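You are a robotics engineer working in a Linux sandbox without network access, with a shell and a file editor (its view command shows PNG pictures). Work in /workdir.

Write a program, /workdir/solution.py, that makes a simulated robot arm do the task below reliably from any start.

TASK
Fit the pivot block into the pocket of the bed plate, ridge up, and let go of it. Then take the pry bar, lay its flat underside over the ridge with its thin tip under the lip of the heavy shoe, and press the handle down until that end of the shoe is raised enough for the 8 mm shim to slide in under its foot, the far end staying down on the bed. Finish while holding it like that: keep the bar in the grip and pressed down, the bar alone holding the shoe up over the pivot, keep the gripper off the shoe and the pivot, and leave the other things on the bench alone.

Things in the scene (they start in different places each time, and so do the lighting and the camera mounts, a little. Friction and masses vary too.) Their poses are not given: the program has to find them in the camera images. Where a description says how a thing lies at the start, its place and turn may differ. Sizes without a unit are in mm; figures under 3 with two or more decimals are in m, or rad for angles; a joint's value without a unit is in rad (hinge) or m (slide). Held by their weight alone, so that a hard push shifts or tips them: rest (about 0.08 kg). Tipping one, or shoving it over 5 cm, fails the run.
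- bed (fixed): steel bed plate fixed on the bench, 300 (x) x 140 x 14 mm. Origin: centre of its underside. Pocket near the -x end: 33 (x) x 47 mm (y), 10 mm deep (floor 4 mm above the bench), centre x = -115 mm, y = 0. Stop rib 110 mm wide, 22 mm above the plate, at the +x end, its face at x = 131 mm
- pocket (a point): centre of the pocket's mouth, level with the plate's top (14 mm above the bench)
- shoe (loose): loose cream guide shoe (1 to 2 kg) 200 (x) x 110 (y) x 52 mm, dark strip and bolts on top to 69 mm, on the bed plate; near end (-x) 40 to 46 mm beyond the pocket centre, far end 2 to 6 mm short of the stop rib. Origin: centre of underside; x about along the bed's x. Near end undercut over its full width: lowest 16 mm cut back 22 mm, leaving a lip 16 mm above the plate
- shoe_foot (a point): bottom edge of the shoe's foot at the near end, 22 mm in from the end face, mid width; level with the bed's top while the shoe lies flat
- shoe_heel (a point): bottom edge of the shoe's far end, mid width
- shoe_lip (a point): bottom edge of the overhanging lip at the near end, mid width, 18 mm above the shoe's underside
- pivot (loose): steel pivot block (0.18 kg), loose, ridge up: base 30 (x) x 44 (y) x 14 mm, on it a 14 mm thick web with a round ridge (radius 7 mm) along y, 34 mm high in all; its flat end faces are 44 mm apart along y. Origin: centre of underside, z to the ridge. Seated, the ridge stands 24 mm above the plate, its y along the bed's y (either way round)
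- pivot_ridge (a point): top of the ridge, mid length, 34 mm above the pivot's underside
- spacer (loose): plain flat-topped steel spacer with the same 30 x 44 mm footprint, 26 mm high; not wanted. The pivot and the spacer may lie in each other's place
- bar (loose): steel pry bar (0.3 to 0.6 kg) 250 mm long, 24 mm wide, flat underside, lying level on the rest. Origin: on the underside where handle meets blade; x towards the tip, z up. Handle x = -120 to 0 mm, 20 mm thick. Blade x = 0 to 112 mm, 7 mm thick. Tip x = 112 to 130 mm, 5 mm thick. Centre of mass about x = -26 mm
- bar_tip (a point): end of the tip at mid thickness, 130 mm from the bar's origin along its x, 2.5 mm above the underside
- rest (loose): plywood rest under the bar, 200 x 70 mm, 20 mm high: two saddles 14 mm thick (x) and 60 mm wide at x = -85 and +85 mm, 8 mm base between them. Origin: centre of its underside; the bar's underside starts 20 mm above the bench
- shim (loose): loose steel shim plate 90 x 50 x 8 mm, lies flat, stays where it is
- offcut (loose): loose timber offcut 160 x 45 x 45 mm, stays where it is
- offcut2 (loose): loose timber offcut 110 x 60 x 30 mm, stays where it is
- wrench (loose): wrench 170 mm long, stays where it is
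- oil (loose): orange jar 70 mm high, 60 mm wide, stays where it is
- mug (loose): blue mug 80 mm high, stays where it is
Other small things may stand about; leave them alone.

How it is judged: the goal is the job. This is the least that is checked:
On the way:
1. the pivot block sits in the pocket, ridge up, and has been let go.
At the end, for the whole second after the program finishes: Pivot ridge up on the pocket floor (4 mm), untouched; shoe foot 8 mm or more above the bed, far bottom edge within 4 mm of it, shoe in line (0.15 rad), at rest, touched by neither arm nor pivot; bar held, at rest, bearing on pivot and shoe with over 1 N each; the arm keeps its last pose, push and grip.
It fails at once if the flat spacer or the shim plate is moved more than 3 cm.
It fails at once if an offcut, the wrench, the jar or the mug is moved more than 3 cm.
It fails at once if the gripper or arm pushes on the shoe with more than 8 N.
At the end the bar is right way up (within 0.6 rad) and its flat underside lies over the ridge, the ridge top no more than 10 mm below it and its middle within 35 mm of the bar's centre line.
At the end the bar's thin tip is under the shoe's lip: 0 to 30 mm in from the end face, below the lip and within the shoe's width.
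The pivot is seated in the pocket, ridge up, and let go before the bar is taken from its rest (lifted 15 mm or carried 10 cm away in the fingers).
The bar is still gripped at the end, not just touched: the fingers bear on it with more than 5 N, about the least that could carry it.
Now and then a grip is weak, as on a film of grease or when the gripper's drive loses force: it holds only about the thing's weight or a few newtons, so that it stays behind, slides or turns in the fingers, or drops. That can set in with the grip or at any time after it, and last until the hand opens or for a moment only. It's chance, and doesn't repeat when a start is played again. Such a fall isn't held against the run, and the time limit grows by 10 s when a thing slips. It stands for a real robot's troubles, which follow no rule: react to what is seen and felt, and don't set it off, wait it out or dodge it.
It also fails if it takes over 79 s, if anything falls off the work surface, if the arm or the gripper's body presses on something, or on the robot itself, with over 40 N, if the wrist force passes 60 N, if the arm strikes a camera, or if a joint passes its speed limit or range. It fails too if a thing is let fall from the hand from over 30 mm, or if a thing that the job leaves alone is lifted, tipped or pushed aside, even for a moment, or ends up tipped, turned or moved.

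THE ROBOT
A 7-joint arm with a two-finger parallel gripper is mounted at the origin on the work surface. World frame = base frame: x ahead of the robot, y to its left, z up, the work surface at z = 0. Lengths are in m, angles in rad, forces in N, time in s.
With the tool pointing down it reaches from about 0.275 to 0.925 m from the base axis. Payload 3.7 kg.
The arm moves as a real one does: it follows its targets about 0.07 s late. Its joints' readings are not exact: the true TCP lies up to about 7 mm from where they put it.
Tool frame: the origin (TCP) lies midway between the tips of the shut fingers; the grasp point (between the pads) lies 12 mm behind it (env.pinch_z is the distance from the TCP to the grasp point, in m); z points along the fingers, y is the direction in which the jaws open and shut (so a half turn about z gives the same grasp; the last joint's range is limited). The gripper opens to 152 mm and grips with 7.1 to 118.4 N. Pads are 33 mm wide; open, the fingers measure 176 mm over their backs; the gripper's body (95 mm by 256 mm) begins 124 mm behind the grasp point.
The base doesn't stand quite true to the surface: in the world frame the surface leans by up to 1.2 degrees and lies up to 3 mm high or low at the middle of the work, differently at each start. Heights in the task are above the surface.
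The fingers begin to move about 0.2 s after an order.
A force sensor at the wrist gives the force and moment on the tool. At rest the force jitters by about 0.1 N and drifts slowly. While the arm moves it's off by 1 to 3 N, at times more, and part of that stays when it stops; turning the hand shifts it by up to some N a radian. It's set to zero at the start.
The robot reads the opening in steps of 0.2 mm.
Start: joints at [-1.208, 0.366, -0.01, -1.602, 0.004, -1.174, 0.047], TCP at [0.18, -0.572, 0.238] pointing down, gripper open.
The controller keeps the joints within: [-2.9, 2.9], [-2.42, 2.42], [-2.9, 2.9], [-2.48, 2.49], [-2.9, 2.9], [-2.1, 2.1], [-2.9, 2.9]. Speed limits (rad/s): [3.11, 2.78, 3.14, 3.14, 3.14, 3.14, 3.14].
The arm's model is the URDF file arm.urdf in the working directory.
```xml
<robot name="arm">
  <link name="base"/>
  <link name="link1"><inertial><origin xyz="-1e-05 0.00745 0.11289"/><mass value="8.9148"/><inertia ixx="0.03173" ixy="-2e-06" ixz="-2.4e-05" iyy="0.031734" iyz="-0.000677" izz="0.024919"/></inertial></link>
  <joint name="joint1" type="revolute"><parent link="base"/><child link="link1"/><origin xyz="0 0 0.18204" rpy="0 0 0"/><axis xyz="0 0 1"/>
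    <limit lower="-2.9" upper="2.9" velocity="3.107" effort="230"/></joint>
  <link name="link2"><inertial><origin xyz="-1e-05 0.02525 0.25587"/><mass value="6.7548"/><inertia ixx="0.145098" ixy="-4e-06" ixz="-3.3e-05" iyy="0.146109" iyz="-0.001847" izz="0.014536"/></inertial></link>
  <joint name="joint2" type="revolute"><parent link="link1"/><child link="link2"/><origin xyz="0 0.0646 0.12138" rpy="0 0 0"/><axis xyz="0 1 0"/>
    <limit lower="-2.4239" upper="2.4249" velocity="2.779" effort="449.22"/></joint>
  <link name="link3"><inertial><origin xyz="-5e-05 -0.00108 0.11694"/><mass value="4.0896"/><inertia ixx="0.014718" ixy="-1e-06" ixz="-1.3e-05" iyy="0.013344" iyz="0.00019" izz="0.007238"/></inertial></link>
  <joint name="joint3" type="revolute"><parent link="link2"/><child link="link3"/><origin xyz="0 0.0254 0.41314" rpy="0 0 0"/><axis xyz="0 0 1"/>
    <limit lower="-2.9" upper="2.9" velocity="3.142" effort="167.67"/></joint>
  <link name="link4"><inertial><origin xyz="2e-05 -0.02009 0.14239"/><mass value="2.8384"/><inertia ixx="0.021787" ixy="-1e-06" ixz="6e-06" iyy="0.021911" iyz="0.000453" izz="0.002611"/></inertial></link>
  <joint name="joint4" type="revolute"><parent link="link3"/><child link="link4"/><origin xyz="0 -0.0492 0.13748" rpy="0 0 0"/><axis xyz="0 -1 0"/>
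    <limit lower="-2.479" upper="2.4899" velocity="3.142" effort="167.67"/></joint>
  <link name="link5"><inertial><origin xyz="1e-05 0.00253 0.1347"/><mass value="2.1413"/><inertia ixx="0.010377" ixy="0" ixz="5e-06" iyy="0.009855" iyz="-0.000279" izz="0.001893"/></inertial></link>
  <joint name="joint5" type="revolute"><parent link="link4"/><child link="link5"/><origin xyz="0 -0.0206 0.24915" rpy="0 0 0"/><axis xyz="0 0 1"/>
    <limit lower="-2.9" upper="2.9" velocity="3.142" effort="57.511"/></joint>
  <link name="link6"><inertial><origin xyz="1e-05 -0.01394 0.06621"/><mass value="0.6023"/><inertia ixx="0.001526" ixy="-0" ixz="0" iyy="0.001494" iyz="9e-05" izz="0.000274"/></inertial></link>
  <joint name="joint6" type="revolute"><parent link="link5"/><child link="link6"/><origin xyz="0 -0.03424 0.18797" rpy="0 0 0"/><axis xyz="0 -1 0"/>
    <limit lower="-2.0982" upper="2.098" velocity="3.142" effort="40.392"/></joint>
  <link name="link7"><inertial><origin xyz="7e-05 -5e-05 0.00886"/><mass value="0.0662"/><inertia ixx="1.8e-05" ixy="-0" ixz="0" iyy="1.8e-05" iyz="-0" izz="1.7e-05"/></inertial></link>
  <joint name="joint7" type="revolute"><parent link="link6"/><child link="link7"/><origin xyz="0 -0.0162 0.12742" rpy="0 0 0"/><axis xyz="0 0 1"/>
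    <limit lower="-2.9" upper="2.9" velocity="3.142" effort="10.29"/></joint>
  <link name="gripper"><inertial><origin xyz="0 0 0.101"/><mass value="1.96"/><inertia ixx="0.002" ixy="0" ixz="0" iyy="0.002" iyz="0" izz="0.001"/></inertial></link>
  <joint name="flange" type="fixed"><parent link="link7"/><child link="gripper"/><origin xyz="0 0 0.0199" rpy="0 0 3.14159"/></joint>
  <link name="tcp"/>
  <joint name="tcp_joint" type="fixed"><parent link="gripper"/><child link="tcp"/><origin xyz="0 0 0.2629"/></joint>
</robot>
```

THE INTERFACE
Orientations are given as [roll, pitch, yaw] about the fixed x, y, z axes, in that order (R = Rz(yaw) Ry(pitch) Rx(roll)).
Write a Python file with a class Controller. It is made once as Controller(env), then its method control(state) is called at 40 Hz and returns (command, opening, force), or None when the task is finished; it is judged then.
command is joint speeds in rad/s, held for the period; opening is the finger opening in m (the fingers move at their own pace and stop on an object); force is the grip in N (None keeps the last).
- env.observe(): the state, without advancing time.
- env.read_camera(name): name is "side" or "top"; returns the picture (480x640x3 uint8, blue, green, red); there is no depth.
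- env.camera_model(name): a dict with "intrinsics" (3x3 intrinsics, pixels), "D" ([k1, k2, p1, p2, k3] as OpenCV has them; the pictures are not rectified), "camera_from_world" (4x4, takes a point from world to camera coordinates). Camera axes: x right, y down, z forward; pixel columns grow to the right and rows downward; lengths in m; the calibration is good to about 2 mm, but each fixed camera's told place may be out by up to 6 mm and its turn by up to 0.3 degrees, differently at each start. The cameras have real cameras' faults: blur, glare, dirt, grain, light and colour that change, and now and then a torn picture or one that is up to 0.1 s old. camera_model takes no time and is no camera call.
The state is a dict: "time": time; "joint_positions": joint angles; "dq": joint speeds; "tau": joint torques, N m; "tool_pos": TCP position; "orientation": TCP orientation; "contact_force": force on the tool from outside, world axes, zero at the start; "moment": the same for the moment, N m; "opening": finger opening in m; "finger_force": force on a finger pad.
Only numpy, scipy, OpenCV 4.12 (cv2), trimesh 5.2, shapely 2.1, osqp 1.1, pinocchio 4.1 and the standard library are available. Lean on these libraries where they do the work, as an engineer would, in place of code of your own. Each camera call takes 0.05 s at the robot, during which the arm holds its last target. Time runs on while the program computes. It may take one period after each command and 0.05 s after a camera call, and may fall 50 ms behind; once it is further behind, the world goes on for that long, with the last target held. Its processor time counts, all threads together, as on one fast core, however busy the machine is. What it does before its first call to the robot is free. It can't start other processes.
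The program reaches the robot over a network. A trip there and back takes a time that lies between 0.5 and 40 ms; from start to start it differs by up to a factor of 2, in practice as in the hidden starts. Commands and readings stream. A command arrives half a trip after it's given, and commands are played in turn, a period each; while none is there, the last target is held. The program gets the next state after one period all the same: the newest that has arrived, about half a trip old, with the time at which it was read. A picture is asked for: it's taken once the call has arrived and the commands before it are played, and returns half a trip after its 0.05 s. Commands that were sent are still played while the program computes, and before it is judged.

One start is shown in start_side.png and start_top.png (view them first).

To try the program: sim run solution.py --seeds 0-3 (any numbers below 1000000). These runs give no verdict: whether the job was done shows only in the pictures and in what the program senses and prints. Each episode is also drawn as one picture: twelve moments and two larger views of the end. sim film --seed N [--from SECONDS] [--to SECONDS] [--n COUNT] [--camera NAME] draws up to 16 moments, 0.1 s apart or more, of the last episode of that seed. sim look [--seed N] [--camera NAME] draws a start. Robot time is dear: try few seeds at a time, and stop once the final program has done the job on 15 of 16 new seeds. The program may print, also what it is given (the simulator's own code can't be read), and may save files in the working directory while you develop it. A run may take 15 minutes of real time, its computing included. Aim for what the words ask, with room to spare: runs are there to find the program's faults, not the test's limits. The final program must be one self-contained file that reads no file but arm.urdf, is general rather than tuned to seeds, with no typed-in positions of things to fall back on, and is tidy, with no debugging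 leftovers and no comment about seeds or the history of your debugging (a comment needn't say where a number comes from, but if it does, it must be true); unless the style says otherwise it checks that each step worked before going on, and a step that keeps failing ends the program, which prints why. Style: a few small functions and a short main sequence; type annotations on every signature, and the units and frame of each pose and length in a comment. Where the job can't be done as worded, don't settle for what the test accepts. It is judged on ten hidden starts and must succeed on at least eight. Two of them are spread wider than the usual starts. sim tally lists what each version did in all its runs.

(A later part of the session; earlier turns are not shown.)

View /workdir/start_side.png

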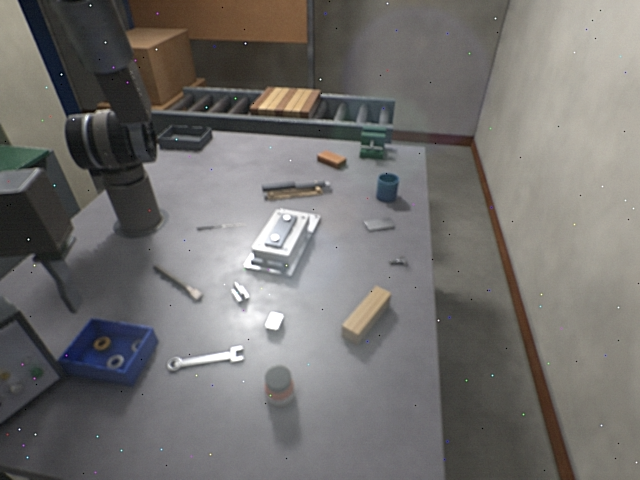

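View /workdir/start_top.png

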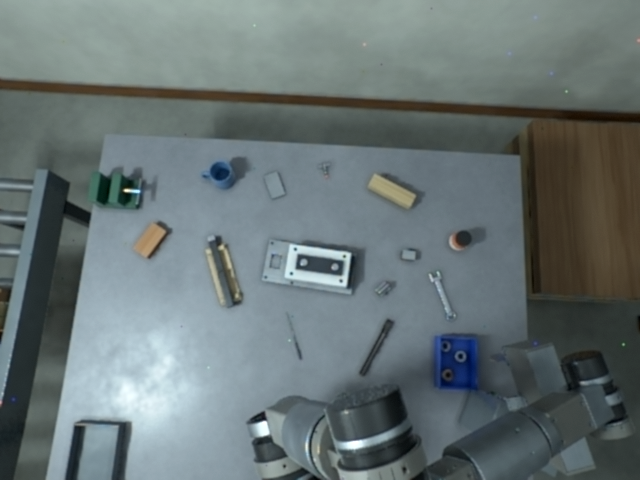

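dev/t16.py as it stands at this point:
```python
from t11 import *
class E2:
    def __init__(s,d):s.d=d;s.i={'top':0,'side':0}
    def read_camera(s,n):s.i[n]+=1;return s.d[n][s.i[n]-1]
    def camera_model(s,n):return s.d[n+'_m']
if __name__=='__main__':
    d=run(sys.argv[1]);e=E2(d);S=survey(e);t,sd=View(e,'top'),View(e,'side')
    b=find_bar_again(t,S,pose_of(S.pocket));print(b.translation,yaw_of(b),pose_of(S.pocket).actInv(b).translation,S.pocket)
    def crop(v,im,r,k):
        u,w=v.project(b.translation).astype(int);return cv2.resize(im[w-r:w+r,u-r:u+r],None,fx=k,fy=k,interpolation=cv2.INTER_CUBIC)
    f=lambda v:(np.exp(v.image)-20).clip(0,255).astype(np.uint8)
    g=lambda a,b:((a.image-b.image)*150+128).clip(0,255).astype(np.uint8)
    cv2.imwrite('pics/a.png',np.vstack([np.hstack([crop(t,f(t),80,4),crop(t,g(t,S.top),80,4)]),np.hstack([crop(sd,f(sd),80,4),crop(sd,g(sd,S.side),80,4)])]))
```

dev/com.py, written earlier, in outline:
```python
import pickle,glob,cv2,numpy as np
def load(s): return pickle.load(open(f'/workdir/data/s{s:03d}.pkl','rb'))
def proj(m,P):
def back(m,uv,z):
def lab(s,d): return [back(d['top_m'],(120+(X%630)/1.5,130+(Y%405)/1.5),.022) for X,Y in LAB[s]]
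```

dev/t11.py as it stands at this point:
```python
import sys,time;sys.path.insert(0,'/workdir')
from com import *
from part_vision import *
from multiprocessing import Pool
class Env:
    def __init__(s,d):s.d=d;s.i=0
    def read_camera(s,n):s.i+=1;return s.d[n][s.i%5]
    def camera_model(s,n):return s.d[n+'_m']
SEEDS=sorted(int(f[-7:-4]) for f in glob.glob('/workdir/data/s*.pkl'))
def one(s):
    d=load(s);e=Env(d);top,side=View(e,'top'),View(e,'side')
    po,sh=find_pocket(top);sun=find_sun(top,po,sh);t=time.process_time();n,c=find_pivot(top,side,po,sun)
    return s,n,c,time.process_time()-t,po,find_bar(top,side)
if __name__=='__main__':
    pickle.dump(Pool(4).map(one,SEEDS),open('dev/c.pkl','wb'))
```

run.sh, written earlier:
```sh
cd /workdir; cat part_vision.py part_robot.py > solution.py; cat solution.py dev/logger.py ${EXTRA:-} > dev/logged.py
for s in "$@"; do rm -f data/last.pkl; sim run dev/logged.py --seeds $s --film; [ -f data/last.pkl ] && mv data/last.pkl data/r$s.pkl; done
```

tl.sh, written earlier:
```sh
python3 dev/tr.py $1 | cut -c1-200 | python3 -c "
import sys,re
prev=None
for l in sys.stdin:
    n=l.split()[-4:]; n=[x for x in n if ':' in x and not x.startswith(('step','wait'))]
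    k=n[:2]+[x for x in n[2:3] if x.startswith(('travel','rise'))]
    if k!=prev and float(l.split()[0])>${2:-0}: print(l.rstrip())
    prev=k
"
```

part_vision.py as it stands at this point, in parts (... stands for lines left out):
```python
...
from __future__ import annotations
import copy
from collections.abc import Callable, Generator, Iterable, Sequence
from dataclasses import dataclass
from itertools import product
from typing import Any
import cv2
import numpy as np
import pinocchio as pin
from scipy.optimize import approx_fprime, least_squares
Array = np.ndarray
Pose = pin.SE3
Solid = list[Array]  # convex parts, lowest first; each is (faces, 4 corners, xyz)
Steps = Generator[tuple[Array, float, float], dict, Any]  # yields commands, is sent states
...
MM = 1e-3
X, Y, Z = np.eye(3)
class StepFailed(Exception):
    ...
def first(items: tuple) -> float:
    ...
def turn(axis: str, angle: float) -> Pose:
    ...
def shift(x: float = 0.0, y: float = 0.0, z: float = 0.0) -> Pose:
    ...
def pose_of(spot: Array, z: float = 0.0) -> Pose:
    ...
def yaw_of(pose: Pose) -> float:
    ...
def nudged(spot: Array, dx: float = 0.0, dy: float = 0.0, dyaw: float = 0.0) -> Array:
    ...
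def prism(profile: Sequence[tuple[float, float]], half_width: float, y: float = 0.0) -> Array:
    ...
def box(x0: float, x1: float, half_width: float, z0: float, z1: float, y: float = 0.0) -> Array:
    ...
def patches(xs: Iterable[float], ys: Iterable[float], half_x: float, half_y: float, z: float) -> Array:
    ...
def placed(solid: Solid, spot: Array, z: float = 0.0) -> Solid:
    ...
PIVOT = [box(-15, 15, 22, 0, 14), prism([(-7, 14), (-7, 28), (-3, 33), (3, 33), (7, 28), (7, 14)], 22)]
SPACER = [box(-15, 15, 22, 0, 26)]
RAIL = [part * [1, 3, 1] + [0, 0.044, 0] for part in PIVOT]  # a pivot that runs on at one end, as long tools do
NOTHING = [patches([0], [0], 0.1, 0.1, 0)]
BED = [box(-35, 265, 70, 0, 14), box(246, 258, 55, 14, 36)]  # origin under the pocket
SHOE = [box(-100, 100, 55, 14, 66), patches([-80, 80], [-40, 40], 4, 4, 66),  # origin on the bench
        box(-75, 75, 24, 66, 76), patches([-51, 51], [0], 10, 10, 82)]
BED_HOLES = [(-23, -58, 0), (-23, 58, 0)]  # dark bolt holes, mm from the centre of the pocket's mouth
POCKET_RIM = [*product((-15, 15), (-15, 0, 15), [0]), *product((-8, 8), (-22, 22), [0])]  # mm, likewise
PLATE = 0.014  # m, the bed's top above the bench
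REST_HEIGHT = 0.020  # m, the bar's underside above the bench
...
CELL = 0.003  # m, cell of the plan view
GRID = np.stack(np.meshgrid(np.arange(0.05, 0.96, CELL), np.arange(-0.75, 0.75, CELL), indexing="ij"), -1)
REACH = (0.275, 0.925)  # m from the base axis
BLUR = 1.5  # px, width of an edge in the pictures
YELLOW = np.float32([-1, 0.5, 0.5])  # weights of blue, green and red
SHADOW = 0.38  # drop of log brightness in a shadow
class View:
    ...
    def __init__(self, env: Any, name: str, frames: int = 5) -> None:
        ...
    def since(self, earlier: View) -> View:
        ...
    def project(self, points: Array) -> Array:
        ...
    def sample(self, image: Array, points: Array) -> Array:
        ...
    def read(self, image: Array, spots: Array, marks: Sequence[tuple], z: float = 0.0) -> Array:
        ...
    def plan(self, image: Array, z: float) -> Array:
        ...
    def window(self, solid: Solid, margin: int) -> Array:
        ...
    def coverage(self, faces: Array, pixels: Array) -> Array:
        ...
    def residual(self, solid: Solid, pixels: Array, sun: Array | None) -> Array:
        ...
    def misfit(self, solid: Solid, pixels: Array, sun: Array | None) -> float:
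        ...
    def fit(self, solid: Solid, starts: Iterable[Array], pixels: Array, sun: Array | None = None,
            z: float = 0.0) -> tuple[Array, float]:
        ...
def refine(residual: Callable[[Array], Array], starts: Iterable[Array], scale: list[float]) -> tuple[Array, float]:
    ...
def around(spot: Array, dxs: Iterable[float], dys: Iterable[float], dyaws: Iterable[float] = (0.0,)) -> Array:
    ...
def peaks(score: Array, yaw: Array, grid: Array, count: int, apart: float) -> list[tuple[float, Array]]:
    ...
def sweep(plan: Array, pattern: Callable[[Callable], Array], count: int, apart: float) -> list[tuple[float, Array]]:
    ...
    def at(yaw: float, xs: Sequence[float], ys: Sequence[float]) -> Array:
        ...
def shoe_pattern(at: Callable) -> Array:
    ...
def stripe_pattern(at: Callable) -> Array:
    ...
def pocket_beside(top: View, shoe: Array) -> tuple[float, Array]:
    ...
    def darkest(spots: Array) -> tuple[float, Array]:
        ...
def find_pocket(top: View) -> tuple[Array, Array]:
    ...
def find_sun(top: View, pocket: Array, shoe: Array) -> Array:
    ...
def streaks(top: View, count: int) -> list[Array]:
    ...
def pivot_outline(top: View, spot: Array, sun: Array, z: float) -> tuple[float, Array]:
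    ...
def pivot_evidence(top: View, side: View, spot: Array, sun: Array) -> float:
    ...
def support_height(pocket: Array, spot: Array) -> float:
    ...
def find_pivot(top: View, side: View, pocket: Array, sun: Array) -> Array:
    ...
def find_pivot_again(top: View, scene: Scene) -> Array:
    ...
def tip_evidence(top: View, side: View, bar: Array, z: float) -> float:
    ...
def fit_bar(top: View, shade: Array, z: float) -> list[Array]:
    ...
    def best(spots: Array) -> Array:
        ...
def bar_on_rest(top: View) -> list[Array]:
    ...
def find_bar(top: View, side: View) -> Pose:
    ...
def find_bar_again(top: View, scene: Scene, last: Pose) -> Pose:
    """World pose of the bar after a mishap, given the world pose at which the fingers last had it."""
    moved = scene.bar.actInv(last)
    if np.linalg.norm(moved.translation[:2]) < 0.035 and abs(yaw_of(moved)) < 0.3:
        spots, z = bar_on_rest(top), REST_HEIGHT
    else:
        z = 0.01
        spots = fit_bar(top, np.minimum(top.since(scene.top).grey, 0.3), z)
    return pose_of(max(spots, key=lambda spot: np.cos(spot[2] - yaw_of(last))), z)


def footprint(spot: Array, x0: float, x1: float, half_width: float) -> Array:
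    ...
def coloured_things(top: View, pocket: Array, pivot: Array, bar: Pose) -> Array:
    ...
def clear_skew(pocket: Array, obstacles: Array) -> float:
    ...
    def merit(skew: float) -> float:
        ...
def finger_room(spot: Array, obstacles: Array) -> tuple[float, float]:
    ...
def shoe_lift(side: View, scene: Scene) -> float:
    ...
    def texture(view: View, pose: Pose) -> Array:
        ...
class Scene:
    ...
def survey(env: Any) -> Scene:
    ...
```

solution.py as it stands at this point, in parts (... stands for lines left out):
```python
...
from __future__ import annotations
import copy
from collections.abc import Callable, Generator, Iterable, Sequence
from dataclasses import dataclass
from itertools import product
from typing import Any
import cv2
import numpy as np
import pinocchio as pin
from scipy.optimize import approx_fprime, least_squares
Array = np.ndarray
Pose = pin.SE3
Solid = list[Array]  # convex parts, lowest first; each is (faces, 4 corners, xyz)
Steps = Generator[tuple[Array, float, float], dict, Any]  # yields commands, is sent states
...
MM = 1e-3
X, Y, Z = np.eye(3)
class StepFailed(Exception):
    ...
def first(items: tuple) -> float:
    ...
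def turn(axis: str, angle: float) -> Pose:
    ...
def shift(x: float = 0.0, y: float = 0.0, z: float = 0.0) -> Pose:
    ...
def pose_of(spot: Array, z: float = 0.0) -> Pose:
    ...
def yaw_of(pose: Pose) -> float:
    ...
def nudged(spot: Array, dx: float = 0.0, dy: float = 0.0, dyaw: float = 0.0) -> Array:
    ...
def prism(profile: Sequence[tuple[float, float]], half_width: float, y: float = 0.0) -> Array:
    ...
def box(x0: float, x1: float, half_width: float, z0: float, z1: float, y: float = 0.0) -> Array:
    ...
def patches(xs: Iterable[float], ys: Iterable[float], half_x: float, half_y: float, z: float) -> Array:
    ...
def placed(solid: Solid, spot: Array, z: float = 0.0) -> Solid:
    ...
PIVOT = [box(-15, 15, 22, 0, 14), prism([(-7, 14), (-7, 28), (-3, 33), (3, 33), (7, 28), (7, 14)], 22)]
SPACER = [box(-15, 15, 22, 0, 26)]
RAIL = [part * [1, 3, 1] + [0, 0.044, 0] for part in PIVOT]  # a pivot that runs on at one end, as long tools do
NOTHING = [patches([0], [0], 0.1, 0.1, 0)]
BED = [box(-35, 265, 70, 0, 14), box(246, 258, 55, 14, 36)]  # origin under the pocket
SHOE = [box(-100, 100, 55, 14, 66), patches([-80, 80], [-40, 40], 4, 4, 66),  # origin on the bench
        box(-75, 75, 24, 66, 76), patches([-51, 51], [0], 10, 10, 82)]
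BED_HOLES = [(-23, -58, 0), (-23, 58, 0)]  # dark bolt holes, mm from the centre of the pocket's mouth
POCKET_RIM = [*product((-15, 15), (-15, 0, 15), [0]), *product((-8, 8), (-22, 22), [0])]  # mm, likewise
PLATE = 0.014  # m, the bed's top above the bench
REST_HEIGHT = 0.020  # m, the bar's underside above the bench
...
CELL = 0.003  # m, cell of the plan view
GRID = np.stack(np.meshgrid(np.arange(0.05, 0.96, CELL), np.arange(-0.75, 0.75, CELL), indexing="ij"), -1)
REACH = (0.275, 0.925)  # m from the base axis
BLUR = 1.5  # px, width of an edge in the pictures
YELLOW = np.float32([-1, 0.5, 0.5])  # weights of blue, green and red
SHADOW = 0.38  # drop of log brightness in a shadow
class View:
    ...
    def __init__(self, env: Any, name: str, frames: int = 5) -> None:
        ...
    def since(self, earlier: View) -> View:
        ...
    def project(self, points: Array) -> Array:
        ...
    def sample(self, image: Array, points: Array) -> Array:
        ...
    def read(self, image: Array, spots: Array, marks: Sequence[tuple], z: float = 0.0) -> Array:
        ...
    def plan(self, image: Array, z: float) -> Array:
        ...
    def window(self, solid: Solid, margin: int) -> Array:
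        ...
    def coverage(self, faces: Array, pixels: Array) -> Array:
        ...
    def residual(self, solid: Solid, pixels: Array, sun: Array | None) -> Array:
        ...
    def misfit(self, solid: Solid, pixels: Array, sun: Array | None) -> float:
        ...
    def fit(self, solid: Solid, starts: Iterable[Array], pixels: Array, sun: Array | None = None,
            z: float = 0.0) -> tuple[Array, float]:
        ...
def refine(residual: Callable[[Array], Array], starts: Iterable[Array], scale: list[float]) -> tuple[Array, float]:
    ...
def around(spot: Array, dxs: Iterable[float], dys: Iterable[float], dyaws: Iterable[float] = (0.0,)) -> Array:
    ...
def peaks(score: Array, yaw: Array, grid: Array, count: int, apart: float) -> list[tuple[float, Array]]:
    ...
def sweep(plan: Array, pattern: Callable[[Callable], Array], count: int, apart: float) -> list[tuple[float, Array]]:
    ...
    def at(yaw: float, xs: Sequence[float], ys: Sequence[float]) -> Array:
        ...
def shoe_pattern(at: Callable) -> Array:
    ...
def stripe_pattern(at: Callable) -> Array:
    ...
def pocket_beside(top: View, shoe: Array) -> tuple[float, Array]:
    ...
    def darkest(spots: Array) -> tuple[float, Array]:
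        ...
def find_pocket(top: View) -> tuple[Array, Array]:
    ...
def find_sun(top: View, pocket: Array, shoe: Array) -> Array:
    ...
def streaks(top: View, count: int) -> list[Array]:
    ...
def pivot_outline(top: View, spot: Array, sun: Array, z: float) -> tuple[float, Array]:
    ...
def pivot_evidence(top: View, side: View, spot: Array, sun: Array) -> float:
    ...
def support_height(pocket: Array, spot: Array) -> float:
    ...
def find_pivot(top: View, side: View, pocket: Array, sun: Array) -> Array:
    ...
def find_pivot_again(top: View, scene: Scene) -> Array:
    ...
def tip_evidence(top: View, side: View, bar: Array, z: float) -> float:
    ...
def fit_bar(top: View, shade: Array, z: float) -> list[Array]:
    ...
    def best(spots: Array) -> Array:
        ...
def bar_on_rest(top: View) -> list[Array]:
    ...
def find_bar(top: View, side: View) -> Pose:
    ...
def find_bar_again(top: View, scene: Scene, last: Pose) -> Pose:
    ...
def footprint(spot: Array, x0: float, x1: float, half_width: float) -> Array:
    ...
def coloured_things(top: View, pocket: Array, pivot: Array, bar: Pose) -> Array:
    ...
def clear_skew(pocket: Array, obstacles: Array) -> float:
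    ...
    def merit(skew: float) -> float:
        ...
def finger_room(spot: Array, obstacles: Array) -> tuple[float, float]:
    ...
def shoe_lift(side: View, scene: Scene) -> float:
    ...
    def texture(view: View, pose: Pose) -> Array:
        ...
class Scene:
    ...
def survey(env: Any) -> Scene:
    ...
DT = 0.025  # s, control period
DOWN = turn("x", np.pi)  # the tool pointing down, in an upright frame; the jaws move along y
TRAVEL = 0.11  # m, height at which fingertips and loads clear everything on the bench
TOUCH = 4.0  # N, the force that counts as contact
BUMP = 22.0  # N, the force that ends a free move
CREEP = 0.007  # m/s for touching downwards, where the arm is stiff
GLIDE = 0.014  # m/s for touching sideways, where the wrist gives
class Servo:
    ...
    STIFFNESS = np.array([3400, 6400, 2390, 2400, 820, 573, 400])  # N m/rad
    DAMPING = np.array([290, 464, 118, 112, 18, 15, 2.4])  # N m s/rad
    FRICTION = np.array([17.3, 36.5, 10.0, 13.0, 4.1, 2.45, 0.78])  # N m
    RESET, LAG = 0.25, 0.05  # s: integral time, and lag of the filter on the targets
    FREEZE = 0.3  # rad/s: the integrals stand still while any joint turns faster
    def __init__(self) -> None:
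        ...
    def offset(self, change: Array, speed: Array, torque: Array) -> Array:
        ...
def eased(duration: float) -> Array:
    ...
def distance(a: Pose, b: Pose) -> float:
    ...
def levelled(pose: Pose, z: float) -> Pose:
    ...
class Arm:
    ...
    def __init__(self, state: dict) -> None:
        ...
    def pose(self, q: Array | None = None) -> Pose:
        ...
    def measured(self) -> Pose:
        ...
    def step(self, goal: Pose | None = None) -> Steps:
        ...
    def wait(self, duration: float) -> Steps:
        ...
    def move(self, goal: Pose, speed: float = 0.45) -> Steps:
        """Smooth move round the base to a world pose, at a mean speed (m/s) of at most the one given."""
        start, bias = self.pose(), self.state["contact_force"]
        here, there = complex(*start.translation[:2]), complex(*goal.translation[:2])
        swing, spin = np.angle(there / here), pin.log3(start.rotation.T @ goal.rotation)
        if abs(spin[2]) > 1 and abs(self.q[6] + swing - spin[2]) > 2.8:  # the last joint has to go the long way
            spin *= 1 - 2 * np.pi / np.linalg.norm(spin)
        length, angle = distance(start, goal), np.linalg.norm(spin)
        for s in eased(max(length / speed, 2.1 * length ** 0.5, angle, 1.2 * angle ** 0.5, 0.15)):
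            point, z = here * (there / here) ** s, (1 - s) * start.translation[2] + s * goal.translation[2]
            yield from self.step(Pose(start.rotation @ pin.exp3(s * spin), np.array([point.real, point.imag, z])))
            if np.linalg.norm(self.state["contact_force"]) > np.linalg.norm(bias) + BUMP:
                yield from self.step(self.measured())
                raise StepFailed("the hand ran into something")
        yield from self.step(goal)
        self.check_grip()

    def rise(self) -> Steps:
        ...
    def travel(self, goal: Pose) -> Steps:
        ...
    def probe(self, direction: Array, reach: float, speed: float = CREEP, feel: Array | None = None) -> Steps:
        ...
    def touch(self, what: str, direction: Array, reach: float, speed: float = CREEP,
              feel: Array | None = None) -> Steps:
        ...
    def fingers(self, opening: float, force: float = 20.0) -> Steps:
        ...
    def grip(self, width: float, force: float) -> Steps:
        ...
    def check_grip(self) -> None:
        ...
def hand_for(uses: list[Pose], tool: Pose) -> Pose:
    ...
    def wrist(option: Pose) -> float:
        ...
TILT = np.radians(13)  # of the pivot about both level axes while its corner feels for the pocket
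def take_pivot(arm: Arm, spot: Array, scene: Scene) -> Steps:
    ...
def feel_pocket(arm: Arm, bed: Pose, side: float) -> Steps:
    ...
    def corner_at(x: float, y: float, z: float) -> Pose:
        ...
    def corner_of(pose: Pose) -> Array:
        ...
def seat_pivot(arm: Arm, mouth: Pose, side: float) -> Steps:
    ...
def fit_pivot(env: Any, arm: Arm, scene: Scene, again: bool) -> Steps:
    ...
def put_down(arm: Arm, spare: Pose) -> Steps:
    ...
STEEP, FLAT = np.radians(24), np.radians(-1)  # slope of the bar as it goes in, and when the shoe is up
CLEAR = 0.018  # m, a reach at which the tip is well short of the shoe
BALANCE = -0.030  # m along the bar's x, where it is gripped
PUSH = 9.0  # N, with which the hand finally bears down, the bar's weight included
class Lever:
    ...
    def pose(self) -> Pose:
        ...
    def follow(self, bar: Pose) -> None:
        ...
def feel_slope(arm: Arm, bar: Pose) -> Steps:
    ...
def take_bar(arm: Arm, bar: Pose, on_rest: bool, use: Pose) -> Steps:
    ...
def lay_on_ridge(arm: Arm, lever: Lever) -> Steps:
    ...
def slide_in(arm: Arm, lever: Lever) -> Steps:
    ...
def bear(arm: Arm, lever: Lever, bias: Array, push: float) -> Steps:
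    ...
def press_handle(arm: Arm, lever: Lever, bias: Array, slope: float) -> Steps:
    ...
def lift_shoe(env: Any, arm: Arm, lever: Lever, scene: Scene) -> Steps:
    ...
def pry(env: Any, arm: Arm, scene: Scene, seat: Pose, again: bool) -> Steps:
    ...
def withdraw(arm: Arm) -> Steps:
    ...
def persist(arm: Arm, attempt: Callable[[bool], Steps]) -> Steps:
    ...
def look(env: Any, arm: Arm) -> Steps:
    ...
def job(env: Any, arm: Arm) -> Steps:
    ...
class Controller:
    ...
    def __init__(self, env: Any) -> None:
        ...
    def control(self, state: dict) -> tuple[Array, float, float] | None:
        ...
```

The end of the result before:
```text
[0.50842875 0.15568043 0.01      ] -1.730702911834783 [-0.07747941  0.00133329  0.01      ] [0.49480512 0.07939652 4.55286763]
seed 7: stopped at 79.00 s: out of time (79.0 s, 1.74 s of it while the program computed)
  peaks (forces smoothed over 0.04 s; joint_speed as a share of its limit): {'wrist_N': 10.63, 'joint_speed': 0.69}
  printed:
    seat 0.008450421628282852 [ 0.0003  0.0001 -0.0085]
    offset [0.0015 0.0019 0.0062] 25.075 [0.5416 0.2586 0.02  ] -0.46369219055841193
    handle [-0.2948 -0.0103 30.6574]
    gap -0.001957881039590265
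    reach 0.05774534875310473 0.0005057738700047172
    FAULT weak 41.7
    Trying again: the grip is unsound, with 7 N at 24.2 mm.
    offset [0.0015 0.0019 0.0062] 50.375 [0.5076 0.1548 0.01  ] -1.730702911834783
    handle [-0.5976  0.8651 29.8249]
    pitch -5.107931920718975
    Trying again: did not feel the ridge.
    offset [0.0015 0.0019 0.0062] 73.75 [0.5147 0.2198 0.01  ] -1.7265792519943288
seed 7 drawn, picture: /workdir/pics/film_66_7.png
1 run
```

```bash
cd /workdir && python3 - <<'E'
s=open('part_vision.py').read()
a='''        z = 0.01
        spots = fit_bar(top, np.minimum(top.since(scene.top).grey, 0.3), z)
'''
assert a in s
s=s.replace(a,'''        change, z = top.since(scene.top), 0.01
        spots = fit_bar(change, np.minimum(change.grey, 0.3), z)
''')
open('part_vision.py','w').write(s)
E
python3 dev/t16.py 7; bash dev/tl.sh 7 53 | head -30
```

```text
 53.50 p  513.8  187.9  107.0 e   0.1  -1.7  -0.1 F  -0.8  -0.5  -0.2 M -0.00 -0.02 -0.00 o   0.5   0.0 pry:943 take_bar:861 travel:639 move:622
 54.00 p  512.3  186.9   56.5 e   1.6  -0.6   1.7 F  -0.7  -0.3  -2.2 M  0.02  0.02  0.02 o   0.5   0.0 pry:943 take_bar:862 touch:664 probe:648
 55.42 p  514.5  185.4   51.4 e  -1.0   0.5   1.2 F  -1.1  -1.1   7.7 M -0.19  0.13 -0.01 o   0.5   4.2 pry:943 take_bar:865 feel_slope:840 move:622
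 58.83 p  515.0  185.6   55.9 e  -0.5   0.2  -0.9 F  -0.9  -1.4  -0.2 M  0.09  0.01 -0.00 o   0.5   0.0 pry:943 take_bar:866 move:622 step:600
 59.00 p  515.0  185.1   56.8 e  -0.4   0.7   0.1 F  -0.4  -0.3   0.1 M  0.23 -0.02  0.01 o   0.5   0.0 pry:943 take_bar:867 fingers:674 step:600
 59.62 p  515.5  185.3   57.8 e  -1.0   0.4  -0.9 F  -0.9  -0.4   0.3 M  0.24 -0.01  0.01 o  49.8   0.0 pry:943 take_bar:868 move:622 step:600
 59.98 p  513.9  183.6   33.9 e   0.4   0.3   0.1 F  -0.8   0.3  -2.3 M  0.22  0.00  0.01 o  50.0   0.0 pry:943 take_bar:869 fingers:674 step:600
 60.42 p  513.6  183.1   32.1 e   0.7   0.8   1.9 F   0.2   0.1   2.2 M  0.22 -0.29  0.00 o  24.0  14.9 pry:943 take_bar:871 grip:681 fingers:674
 60.73 p  513.8  183.2   32.8 e   0.5   0.7   1.3 F  -1.0  -0.2  -3.8 M  0.21 -0.01  0.02 o  23.5 109.9 pry:946 lay_on_ridge:876 travel:637 rise:633
 61.33 p  516.9  184.0  116.1 e  -2.6  -0.1  -4.0 F  -0.1  -0.7  -1.0 M -0.06 -0.06  0.02 o  23.5 109.9 pry:946 lay_on_ridge:876 travel:638 move:622
 61.65 p  516.6  204.9  110.6 e  -0.4   0.1   1.5 F  -0.4   2.4  -4.0 M  0.35 -0.08  0.01 o  23.5 109.9 pry:946 lay_on_ridge:876 travel:639 move:622
 62.45 p  516.6  199.4  112.1 e  -0.9   2.2   0.4 F  -0.4  -1.3  -4.5 M -1.48  0.15 -0.02 o  23.5 109.9 pry:946 lay_on_ridge:877 touch:664 probe:648
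 65.95 p  517.0  210.6   92.5 e   0.1  -0.5  -0.3 F  -1.0  -0.6  -4.4 M -1.40  0.21 -0.01 o  23.5 109.9 pry:954 put_down:802 move:622 step:600
 66.12 p  517.0  210.6   92.4 e   0.1  -0.5  -0.2 F  -0.9  -0.3  -4.3 M -1.35  0.21  0.01 o  23.5 109.9 pry:954 put_down:803 move:622 step:600
 67.03 p  516.1  220.2   51.8 e   2.3  -2.4   2.7 F  -0.9   0.7  -5.2 M  0.44 -0.02 -0.00 o  23.5 109.9 pry:954 put_down:805 probe:648 wait:608
 69.60 p  518.5  217.8   31.7 e  -0.7  -0.5   1.2 F  -0.2  -0.3  -1.3 M  0.61 -0.03  0.03 o  24.0  20.0 withdraw:962 fingers:674 step:600
 70.08 p  518.4  217.6   33.4 e  -0.6  -0.3  -0.5 F  -0.6  -0.2   0.0 M  0.29 -0.03  0.02 o  36.0   0.0 withdraw:964 travel:637 rise:633 move:622
 70.67 p  521.5  218.6  115.1 e  -3.7  -1.3  -5.1 F  -0.4  -0.8   1.7 M -0.03 -0.02  0.02 o  36.0   0.0 withdraw:964 travel:638 move:622 step:600
 73.38 p  179.0 -572.7  288.7 e   1.0   0.8  -1.0 F   0.2   0.3  -0.3 M  0.02 -0.03 -0.01 o  36.0   0.0 withdraw:964 travel:639 move:622 step:600
 73.55 p  178.8 -572.4  289.1 e   1.2   0.5  -1.3 F  -0.1  -0.2   0.0 M  0.02  0.03  0.00 o  36.0   0.0 withdraw:965 wait:608 step:600
 73.75 p  179.0 -572.8  289.3 e   1.0   1.0  -1.6 F   0.1  -0.2   0.1 M -0.01  0.01 -0.00 o  36.0   0.0 pry:943 take_bar:861 travel:638 move:622
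 76.88 p  521.0  252.1  107.4 e  -0.1  -0.9  -0.5 F  -0.8  -0.7   0.1 M -0.00 -0.01  0.01 o   0.5   0.0 pry:943 take_bar:861 travel:639 move:622
 77.38 p  519.6  250.9   56.6 e   1.3   0.4   1.6 F  -0.6  -0.8  -2.7 M  0.03  0.02  0.01 o   0.5   0.0 pry:943 take_bar:862 touch:664 probe:648
Traceback (most recent call last):
  File "/workdir/dev/t16.py", line 7, in <module>
    d=run(sys.argv[1]);e=E2(d);S=survey(e);t,sd=View(e,'top'),View(e,'side')
                                                              ~~~~^^^^^^^^^^
  File "/workdir/part_vision.py", line 119, in __init__
    still = np.median([env.read_camera(name) for _ in range(frames)], axis=0)
                       ~~~~~~~~~~~~~~~^^^^^^
  File "/workdir/dev/t16.py", line 4, in read_camera
    def read_camera(s,n):s.i[n]+=1;return s.d[n][s.i[n]-1]
                                          ~~~~~~^^^^^^^^^^
IndexError: list index out of range
```

```bash
cd /workdir && cat > dev/t17.py <<'E'
from t16 import *
d=run(sys.argv[1]);e=E2(d);S=survey(e);T=[]
while e.i['top']<len(d['top']):
    t=View(e,'top');b=find_bar_again(t,S,pose_of(S.pocket));print(pose_of(S.pocket).actInv(b).translation,yaw_of(b)-S.pocket[2])
    im=cv2.resize((np.exp(t.image)-20).clip(0,255).astype(np.uint8),None,fx=5,fy=5,interpolation=cv2.INTER_CUBIC)
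    q=t.project(placed([box(-120,130,12,0,0)],np.r_[b.translation[:2],yaw_of(b)],.025)[0][1]);cv2.polylines(im,[(q*5+2).astype(np.int32)],True,(0,255,0))
    u,w=(t.project(b.translation)*5).astype(int);T.append(im[w-250:w+250,u-350:u+350])
cv2.imwrite('pics/a.png',np.hstack(T))
E
python3 dev/t17.py 7
```

View /workdir/pics/a.png

```text
[-0.1079038   0.00035954  0.01      ] -6.271070537172693
[-0.14075114 -0.00261599  0.01      ] -6.2856968773322395
```

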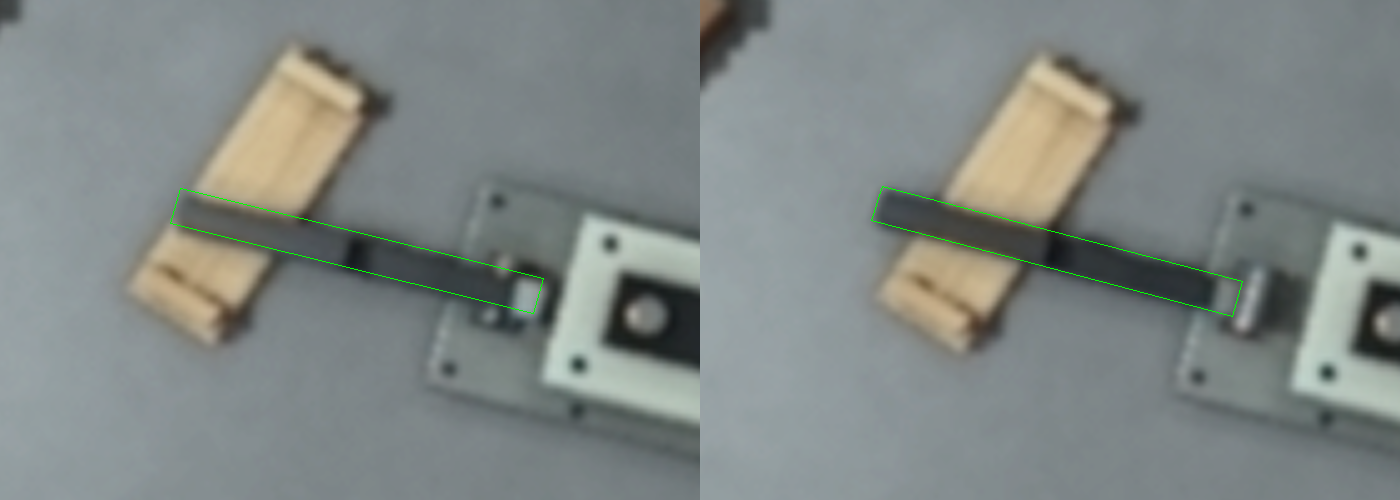

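```bash
cd /workdir && cat part_vision.py part_robot.py > solution.py && cat > dev/kin.py <<'E'
import sys,os;sys.path.insert(0,'/workdir');os.chdir('/workdir')
from com import *
from multiprocessing import Pool
import solution as S
from solution import *
from t11 import Env,SEEDS
S.print=lambda *a:None
Q0=np.array([-1.208,0.366,-0.01,-1.602,0.004,-1.174,0.047])
class A(Arm):
    def probe(s,d,reach,speed=0,feel=None):
        f={0.022:.45,0.056:.75,0.026:.45,0.032:.5,0.024:.5}.get(reach,.6)
        if reach==0.022 and abs(d[2]+1)<1e-6:f=16/22
        if reach==0.008:f=1
        st=s.pose()
        for g in np.linspace(0,reach*f,5):yield from s.step(shift(*d*g)*st)
        return s.pose()
    def fingers(s,o,f=20):
        yield from s.step();return .014
    def check_grip(s):pass
    def measured(s):return s.pose()
def lift(env,arm,lever,scene):
    for lever.slope in np.radians(np.arange(24,-7,-1.)):yield from arm.step(lever.pose())
S.lift_shoe=lift
def sc(s):
    c=survey(Env(load(s)));return c.pocket,c.pivot,np.r_[c.bar.translation[:2],yaw_of(c.bar)],c.skew
def one(a):
    po,pv,bar,skew=a
    scene=Scene(None,None,po,po,pv,pose_of(bar,.02),None,np.zeros(GRID.shape[:2],bool),skew)
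    st=dict(joint_positions=Q0,opening=.15,contact_force=np.zeros(3),tau=np.zeros(7),dq=np.zeros(7),finger_force=0,time=0)
    arm=A(st)
    def j():
        yield from arm.move(arm.lookout)
        seat=yield from fit_pivot(None,arm,scene,False)
        yield from pry(None,arm,scene,seat,False)
        yield from withdraw(arm)
    g=j();next(g);Q=[];err=''
    try:
        while 1:g.send(st);Q.append(arm.q)
    except StopIteration:pass
    except StepFailed as e:err=str(e)
    Q=np.array(Q);return err,np.abs(Q).max(0),(np.abs(np.diff(Q,axis=0))/DT/arm.model.velocityLimit).max()
if __name__=='__main__':
    np.set_printoptions(precision=3,suppress=True,linewidth=200)
    if not os.path.exists('dev/sc.pkl'):pickle.dump(Pool(4).map(sc,SEEDS),open('dev/sc.pkl','wb'))
    C=pickle.load(open('dev/sc.pkl','rb'))
    for k,n in enumerate(['pocket','pivot','bar']):
        v=np.array([c[k] for c in C]);r=np.hypot(v[:,0],v[:,1]);print(n,v.min(0),v.max(0),r.min(),r.max())
    rng=np.random.default_rng(0)
    W=[tuple(c[k]+rng.uniform(-1,1,3)*[.05,.05,[.25,3,.6][k]] for k in range(3))+(c[3],) for c in C*8]
    for name,L in(('seen',C),('wide',W)):
        R=Pool(4).map(one,L);print(name,np.max([r[1] for r in R],0),max(r[2] for r in R))
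        for a,r in zip(L,R):
            if r[0]:print(r,a)
E
OPENBLAS_NUM_THREADS=1 python3 dev/kin.py
```

```text
pocket [ 0.415 -0.067  4.419] [0.712 0.177 4.983] 0.4351635323375242 0.7123679423258608
pivot [ 0.332 -0.469 -1.581] [ 0.657 -0.244  1.63 ] 0.4249847664369389 0.709347109110399
bar [ 0.353  0.241 -0.54 ] [0.586 0.467 0.66 ] 0.4616236582319502 0.636560697908541
seen [1.208 0.982 0.01  2.238 0.685 1.444 2.429] 0.7000000000000008
('the arm cannot reach the pose', array([1.208, 0.545, 0.01 , 1.936, 0.008, 1.282, 1.867]), np.float64(0.7000000000000008)) (array([0.496, 0.121, 4.433]), array([ 0.433, -0.345, -0.33 ]), array([0.377, 0.429, 0.05 ]), np.float64(0.0))
('the arm cannot reach the pose', array([1.208, 0.583, 0.01 , 1.966, 0.009, 1.282, 2.006]), np.float64(0.7000000000000008)) (array([0.461, 0.169, 4.719]), array([ 0.51 , -0.285, -0.03 ]), array([ 0.441,  0.324, -0.217]), np.float64(0.0))
('the arm cannot reach the pose', array([1.208, 0.623, 0.01 , 2.016, 0.009, 1.282, 2.011]), np.float64(0.7000000000000008)) (array([0.463, 0.079, 4.59 ]), array([ 0.431, -0.441, -0.315]), array([0.37 , 0.425, 0.66 ]), np.float64(0.0))
wide [1.208 1.095 0.01  2.349 0.739 1.586 2.617] 0.7000000000000008
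('the arm cannot reach the pose', array([1.208, 0.609, 0.01 , 2.222, 0.008, 1.282, 2.517]), np.float64(0.7000000000000008)) (array([0.573, 0.032, 4.887]), array([ 0.289, -0.321,  0.172]), array([0.5  , 0.393, 0.146]), np.float64(0.0))
('the arm cannot reach the pose', array([1.208, 0.619, 0.01 , 1.988, 0.008, 1.282, 1.536]), np.float64(0.7000000000000008)) (array([0.545, 0.209, 4.314]), array([ 0.452, -0.28 , -0.54 ]), array([0.486, 0.342, 0.232]), np.float64(0.0))
('the arm cannot reach the pose', array([1.208, 0.678, 0.01 , 1.859, 0.009, 1.282, 2.054]), np.float64(0.7000000000000008)) (array([0.604, 0.151, 4.66 ]), array([ 0.425, -0.401, -0.228]), array([0.451, 0.368, 0.54 ]), np.float64(0.0))
('the arm cannot reach the pose', array([1.208, 0.769, 0.01 , 1.625, 0.009, 1.282, 1.991]), np.float64(0.7000000000000008)) (array([0.677, 0.12 , 4.622]), array([ 0.532, -0.41 , -3.34 ]), array([0.399, 0.337, 0.357]), np.float64(0.0))
('the arm cannot reach the pose', array([1.208, 0.492, 0.01 , 2.045, 0.008, 1.282, 1.562]), np.float64(0.7000000000000008)) (array([0.449, 0.141, 4.237]), array([ 0.388, -0.329,  2.48 ]), array([ 0.333,  0.455, -0.276]), np.float64(0.0))
('the arm cannot reach the pose', array([1.208, 0.616, 0.01 , 2.047, 0.009, 1.282, 2.254]), np.float64(0.7000000000000008)) (array([0.416, 0.188, 4.95 ]), array([ 0.526, -0.312,  0.19 ]), array([ 0.403,  0.346, -0.009]), np.float64(0.0))
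('the arm cannot reach the pose', array([1.208, 0.696, 0.01 , 1.622, 0.009, 1.282, 2.003]), np.float64(0.7000000000000008)) (array([0.61 , 0.169, 4.488]), array([ 0.492, -0.46 , -0.282]), array([0.385, 0.366, 0.373]), np.float64(0.0))
('the arm cannot reach the pose', array([1.208, 0.645, 0.01 , 1.931, 0.008, 1.282, 2.095]), np.float64(0.7000000000000008)) (array([0.584, 0.131, 4.804]), array([ 0.455, -0.319, -3.182]), array([0.437, 0.437, 0.047]), np.float64(0.0))
('the arm cannot reach the pose', array([1.208, 0.699, 0.01 , 1.616, 0.009, 1.282, 2.293]), np.float64(0.7000000000000008)) (array([0.629, 0.068, 4.755]), array([ 0.466, -0.489, -0.049]), array([0.409, 0.429, 0.39 ]), np.float64(0.0))
('the arm cannot reach the pose', array([1.208, 0.572, 0.01 , 2.014, 0.009, 1.282, 1.818]), np.float64(0.7000000000000008)) (array([0.441, 0.164, 4.616]), array([ 0.497, -0.29 ,  2.905]), array([0.399, 0.315, 0.282]), np.float64(0.0))
('the arm cannot reach the pose', array([1.208, 0.684, 0.01 , 1.707, 0.009, 1.282, 2.185]), np.float64(0.7000000000000008)) (array([0.618, 0.109, 4.688]), array([ 0.48 , -0.427, -0.073]), array([ 0.35 ,  0.397, -0.456]), np.float64(0.0))
('the arm cannot reach the pose', array([1.208, 0.577, 0.01 , 1.871, 0.009, 1.282, 1.962]), np.float64(0.7000000000000008)) (array([0.583, 0.194, 4.29 ]), array([ 0.355, -0.458, -3.617]), array([0.351, 0.26 , 0.328]), np.float64(0.0))
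```

```bash
cd /workdir && python3 - <<'E'
s=open('part_robot.py').read()
a='''        length, angle = distance(start, goal), np.linalg.norm(spin)
'''
assert a in s
s=s.replace(a,'''        length, angle = distance(start, goal), max(np.linalg.norm(spin), abs(swing), abs(swing - spin[2]))
''')
open('part_robot.py','w').write(s)
E
cat part_vision.py part_robot.py > solution.py; OPENBLAS_NUM_THREADS=1 python3 dev/kin.py;  echo "weak slide_in 110" > dev/fault.txt; EXTRA=dev/fault.py bash dev/run.sh 8
```

```text
pocket [ 0.415 -0.067  4.419] [0.712 0.177 4.983] 0.4351635323375242 0.7123679423258608
pivot [ 0.332 -0.469 -1.581] [ 0.657 -0.244  1.63 ] 0.4249847664369389 0.709347109110399
bar [ 0.353  0.241 -0.54 ] [0.586 0.467 0.66 ] 0.4616236582319502 0.636560697908541
seen [1.208 0.982 0.01  2.238 0.685 1.444 2.429] 0.6859158400893239
wide [1.208 1.095 0.01  2.349 0.74  1.586 2.617] 0.7000000000000008
seed 8: ran (72.43 s, 2.42 s of it while the program computed)
  peaks (forces smoothed over 0.04 s; joint_speed as a share of its limit): {'wrist_N': 10.98, 'joint_speed': 0.7}
  printed:
    seat 0.008466095894296949 [ 0.0003  0.0001 -0.0085]
    offset [-0.0017  0.0017  0.0038] 25.5667 [0.4788 0.3562 0.02  ] 0.4824421905584123
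    handle [ 0.1101 -0.4007 34.0818]
    gap -0.0017168877670569634
    FAULT weak 40.2167
    Trying again: the grip is unsound, with 7 N at 24.0 mm.
    offset [-0.0017  0.0017  0.0038] 47.4667 [0.4518 0.1882 0.01  ] -1.396263401595464
    handle [-0.0758 -0.0367 27.2109]
    pitch -4.7534311889992
    gap -0.000813214428672741
    reach 0.05668311850849983 0.0006983477381654627
    push 13.326434308210695 13.440632661281507 -0.0014277771990388528
    lift [ 0.4932  0.0155 -0.002 ] flat 0.45
    Holding the shoe's foot about 16 mm up with a push of 13 N.
seed 8 drawn, picture: /workdir/pics/film_67_8.png
1 run
```

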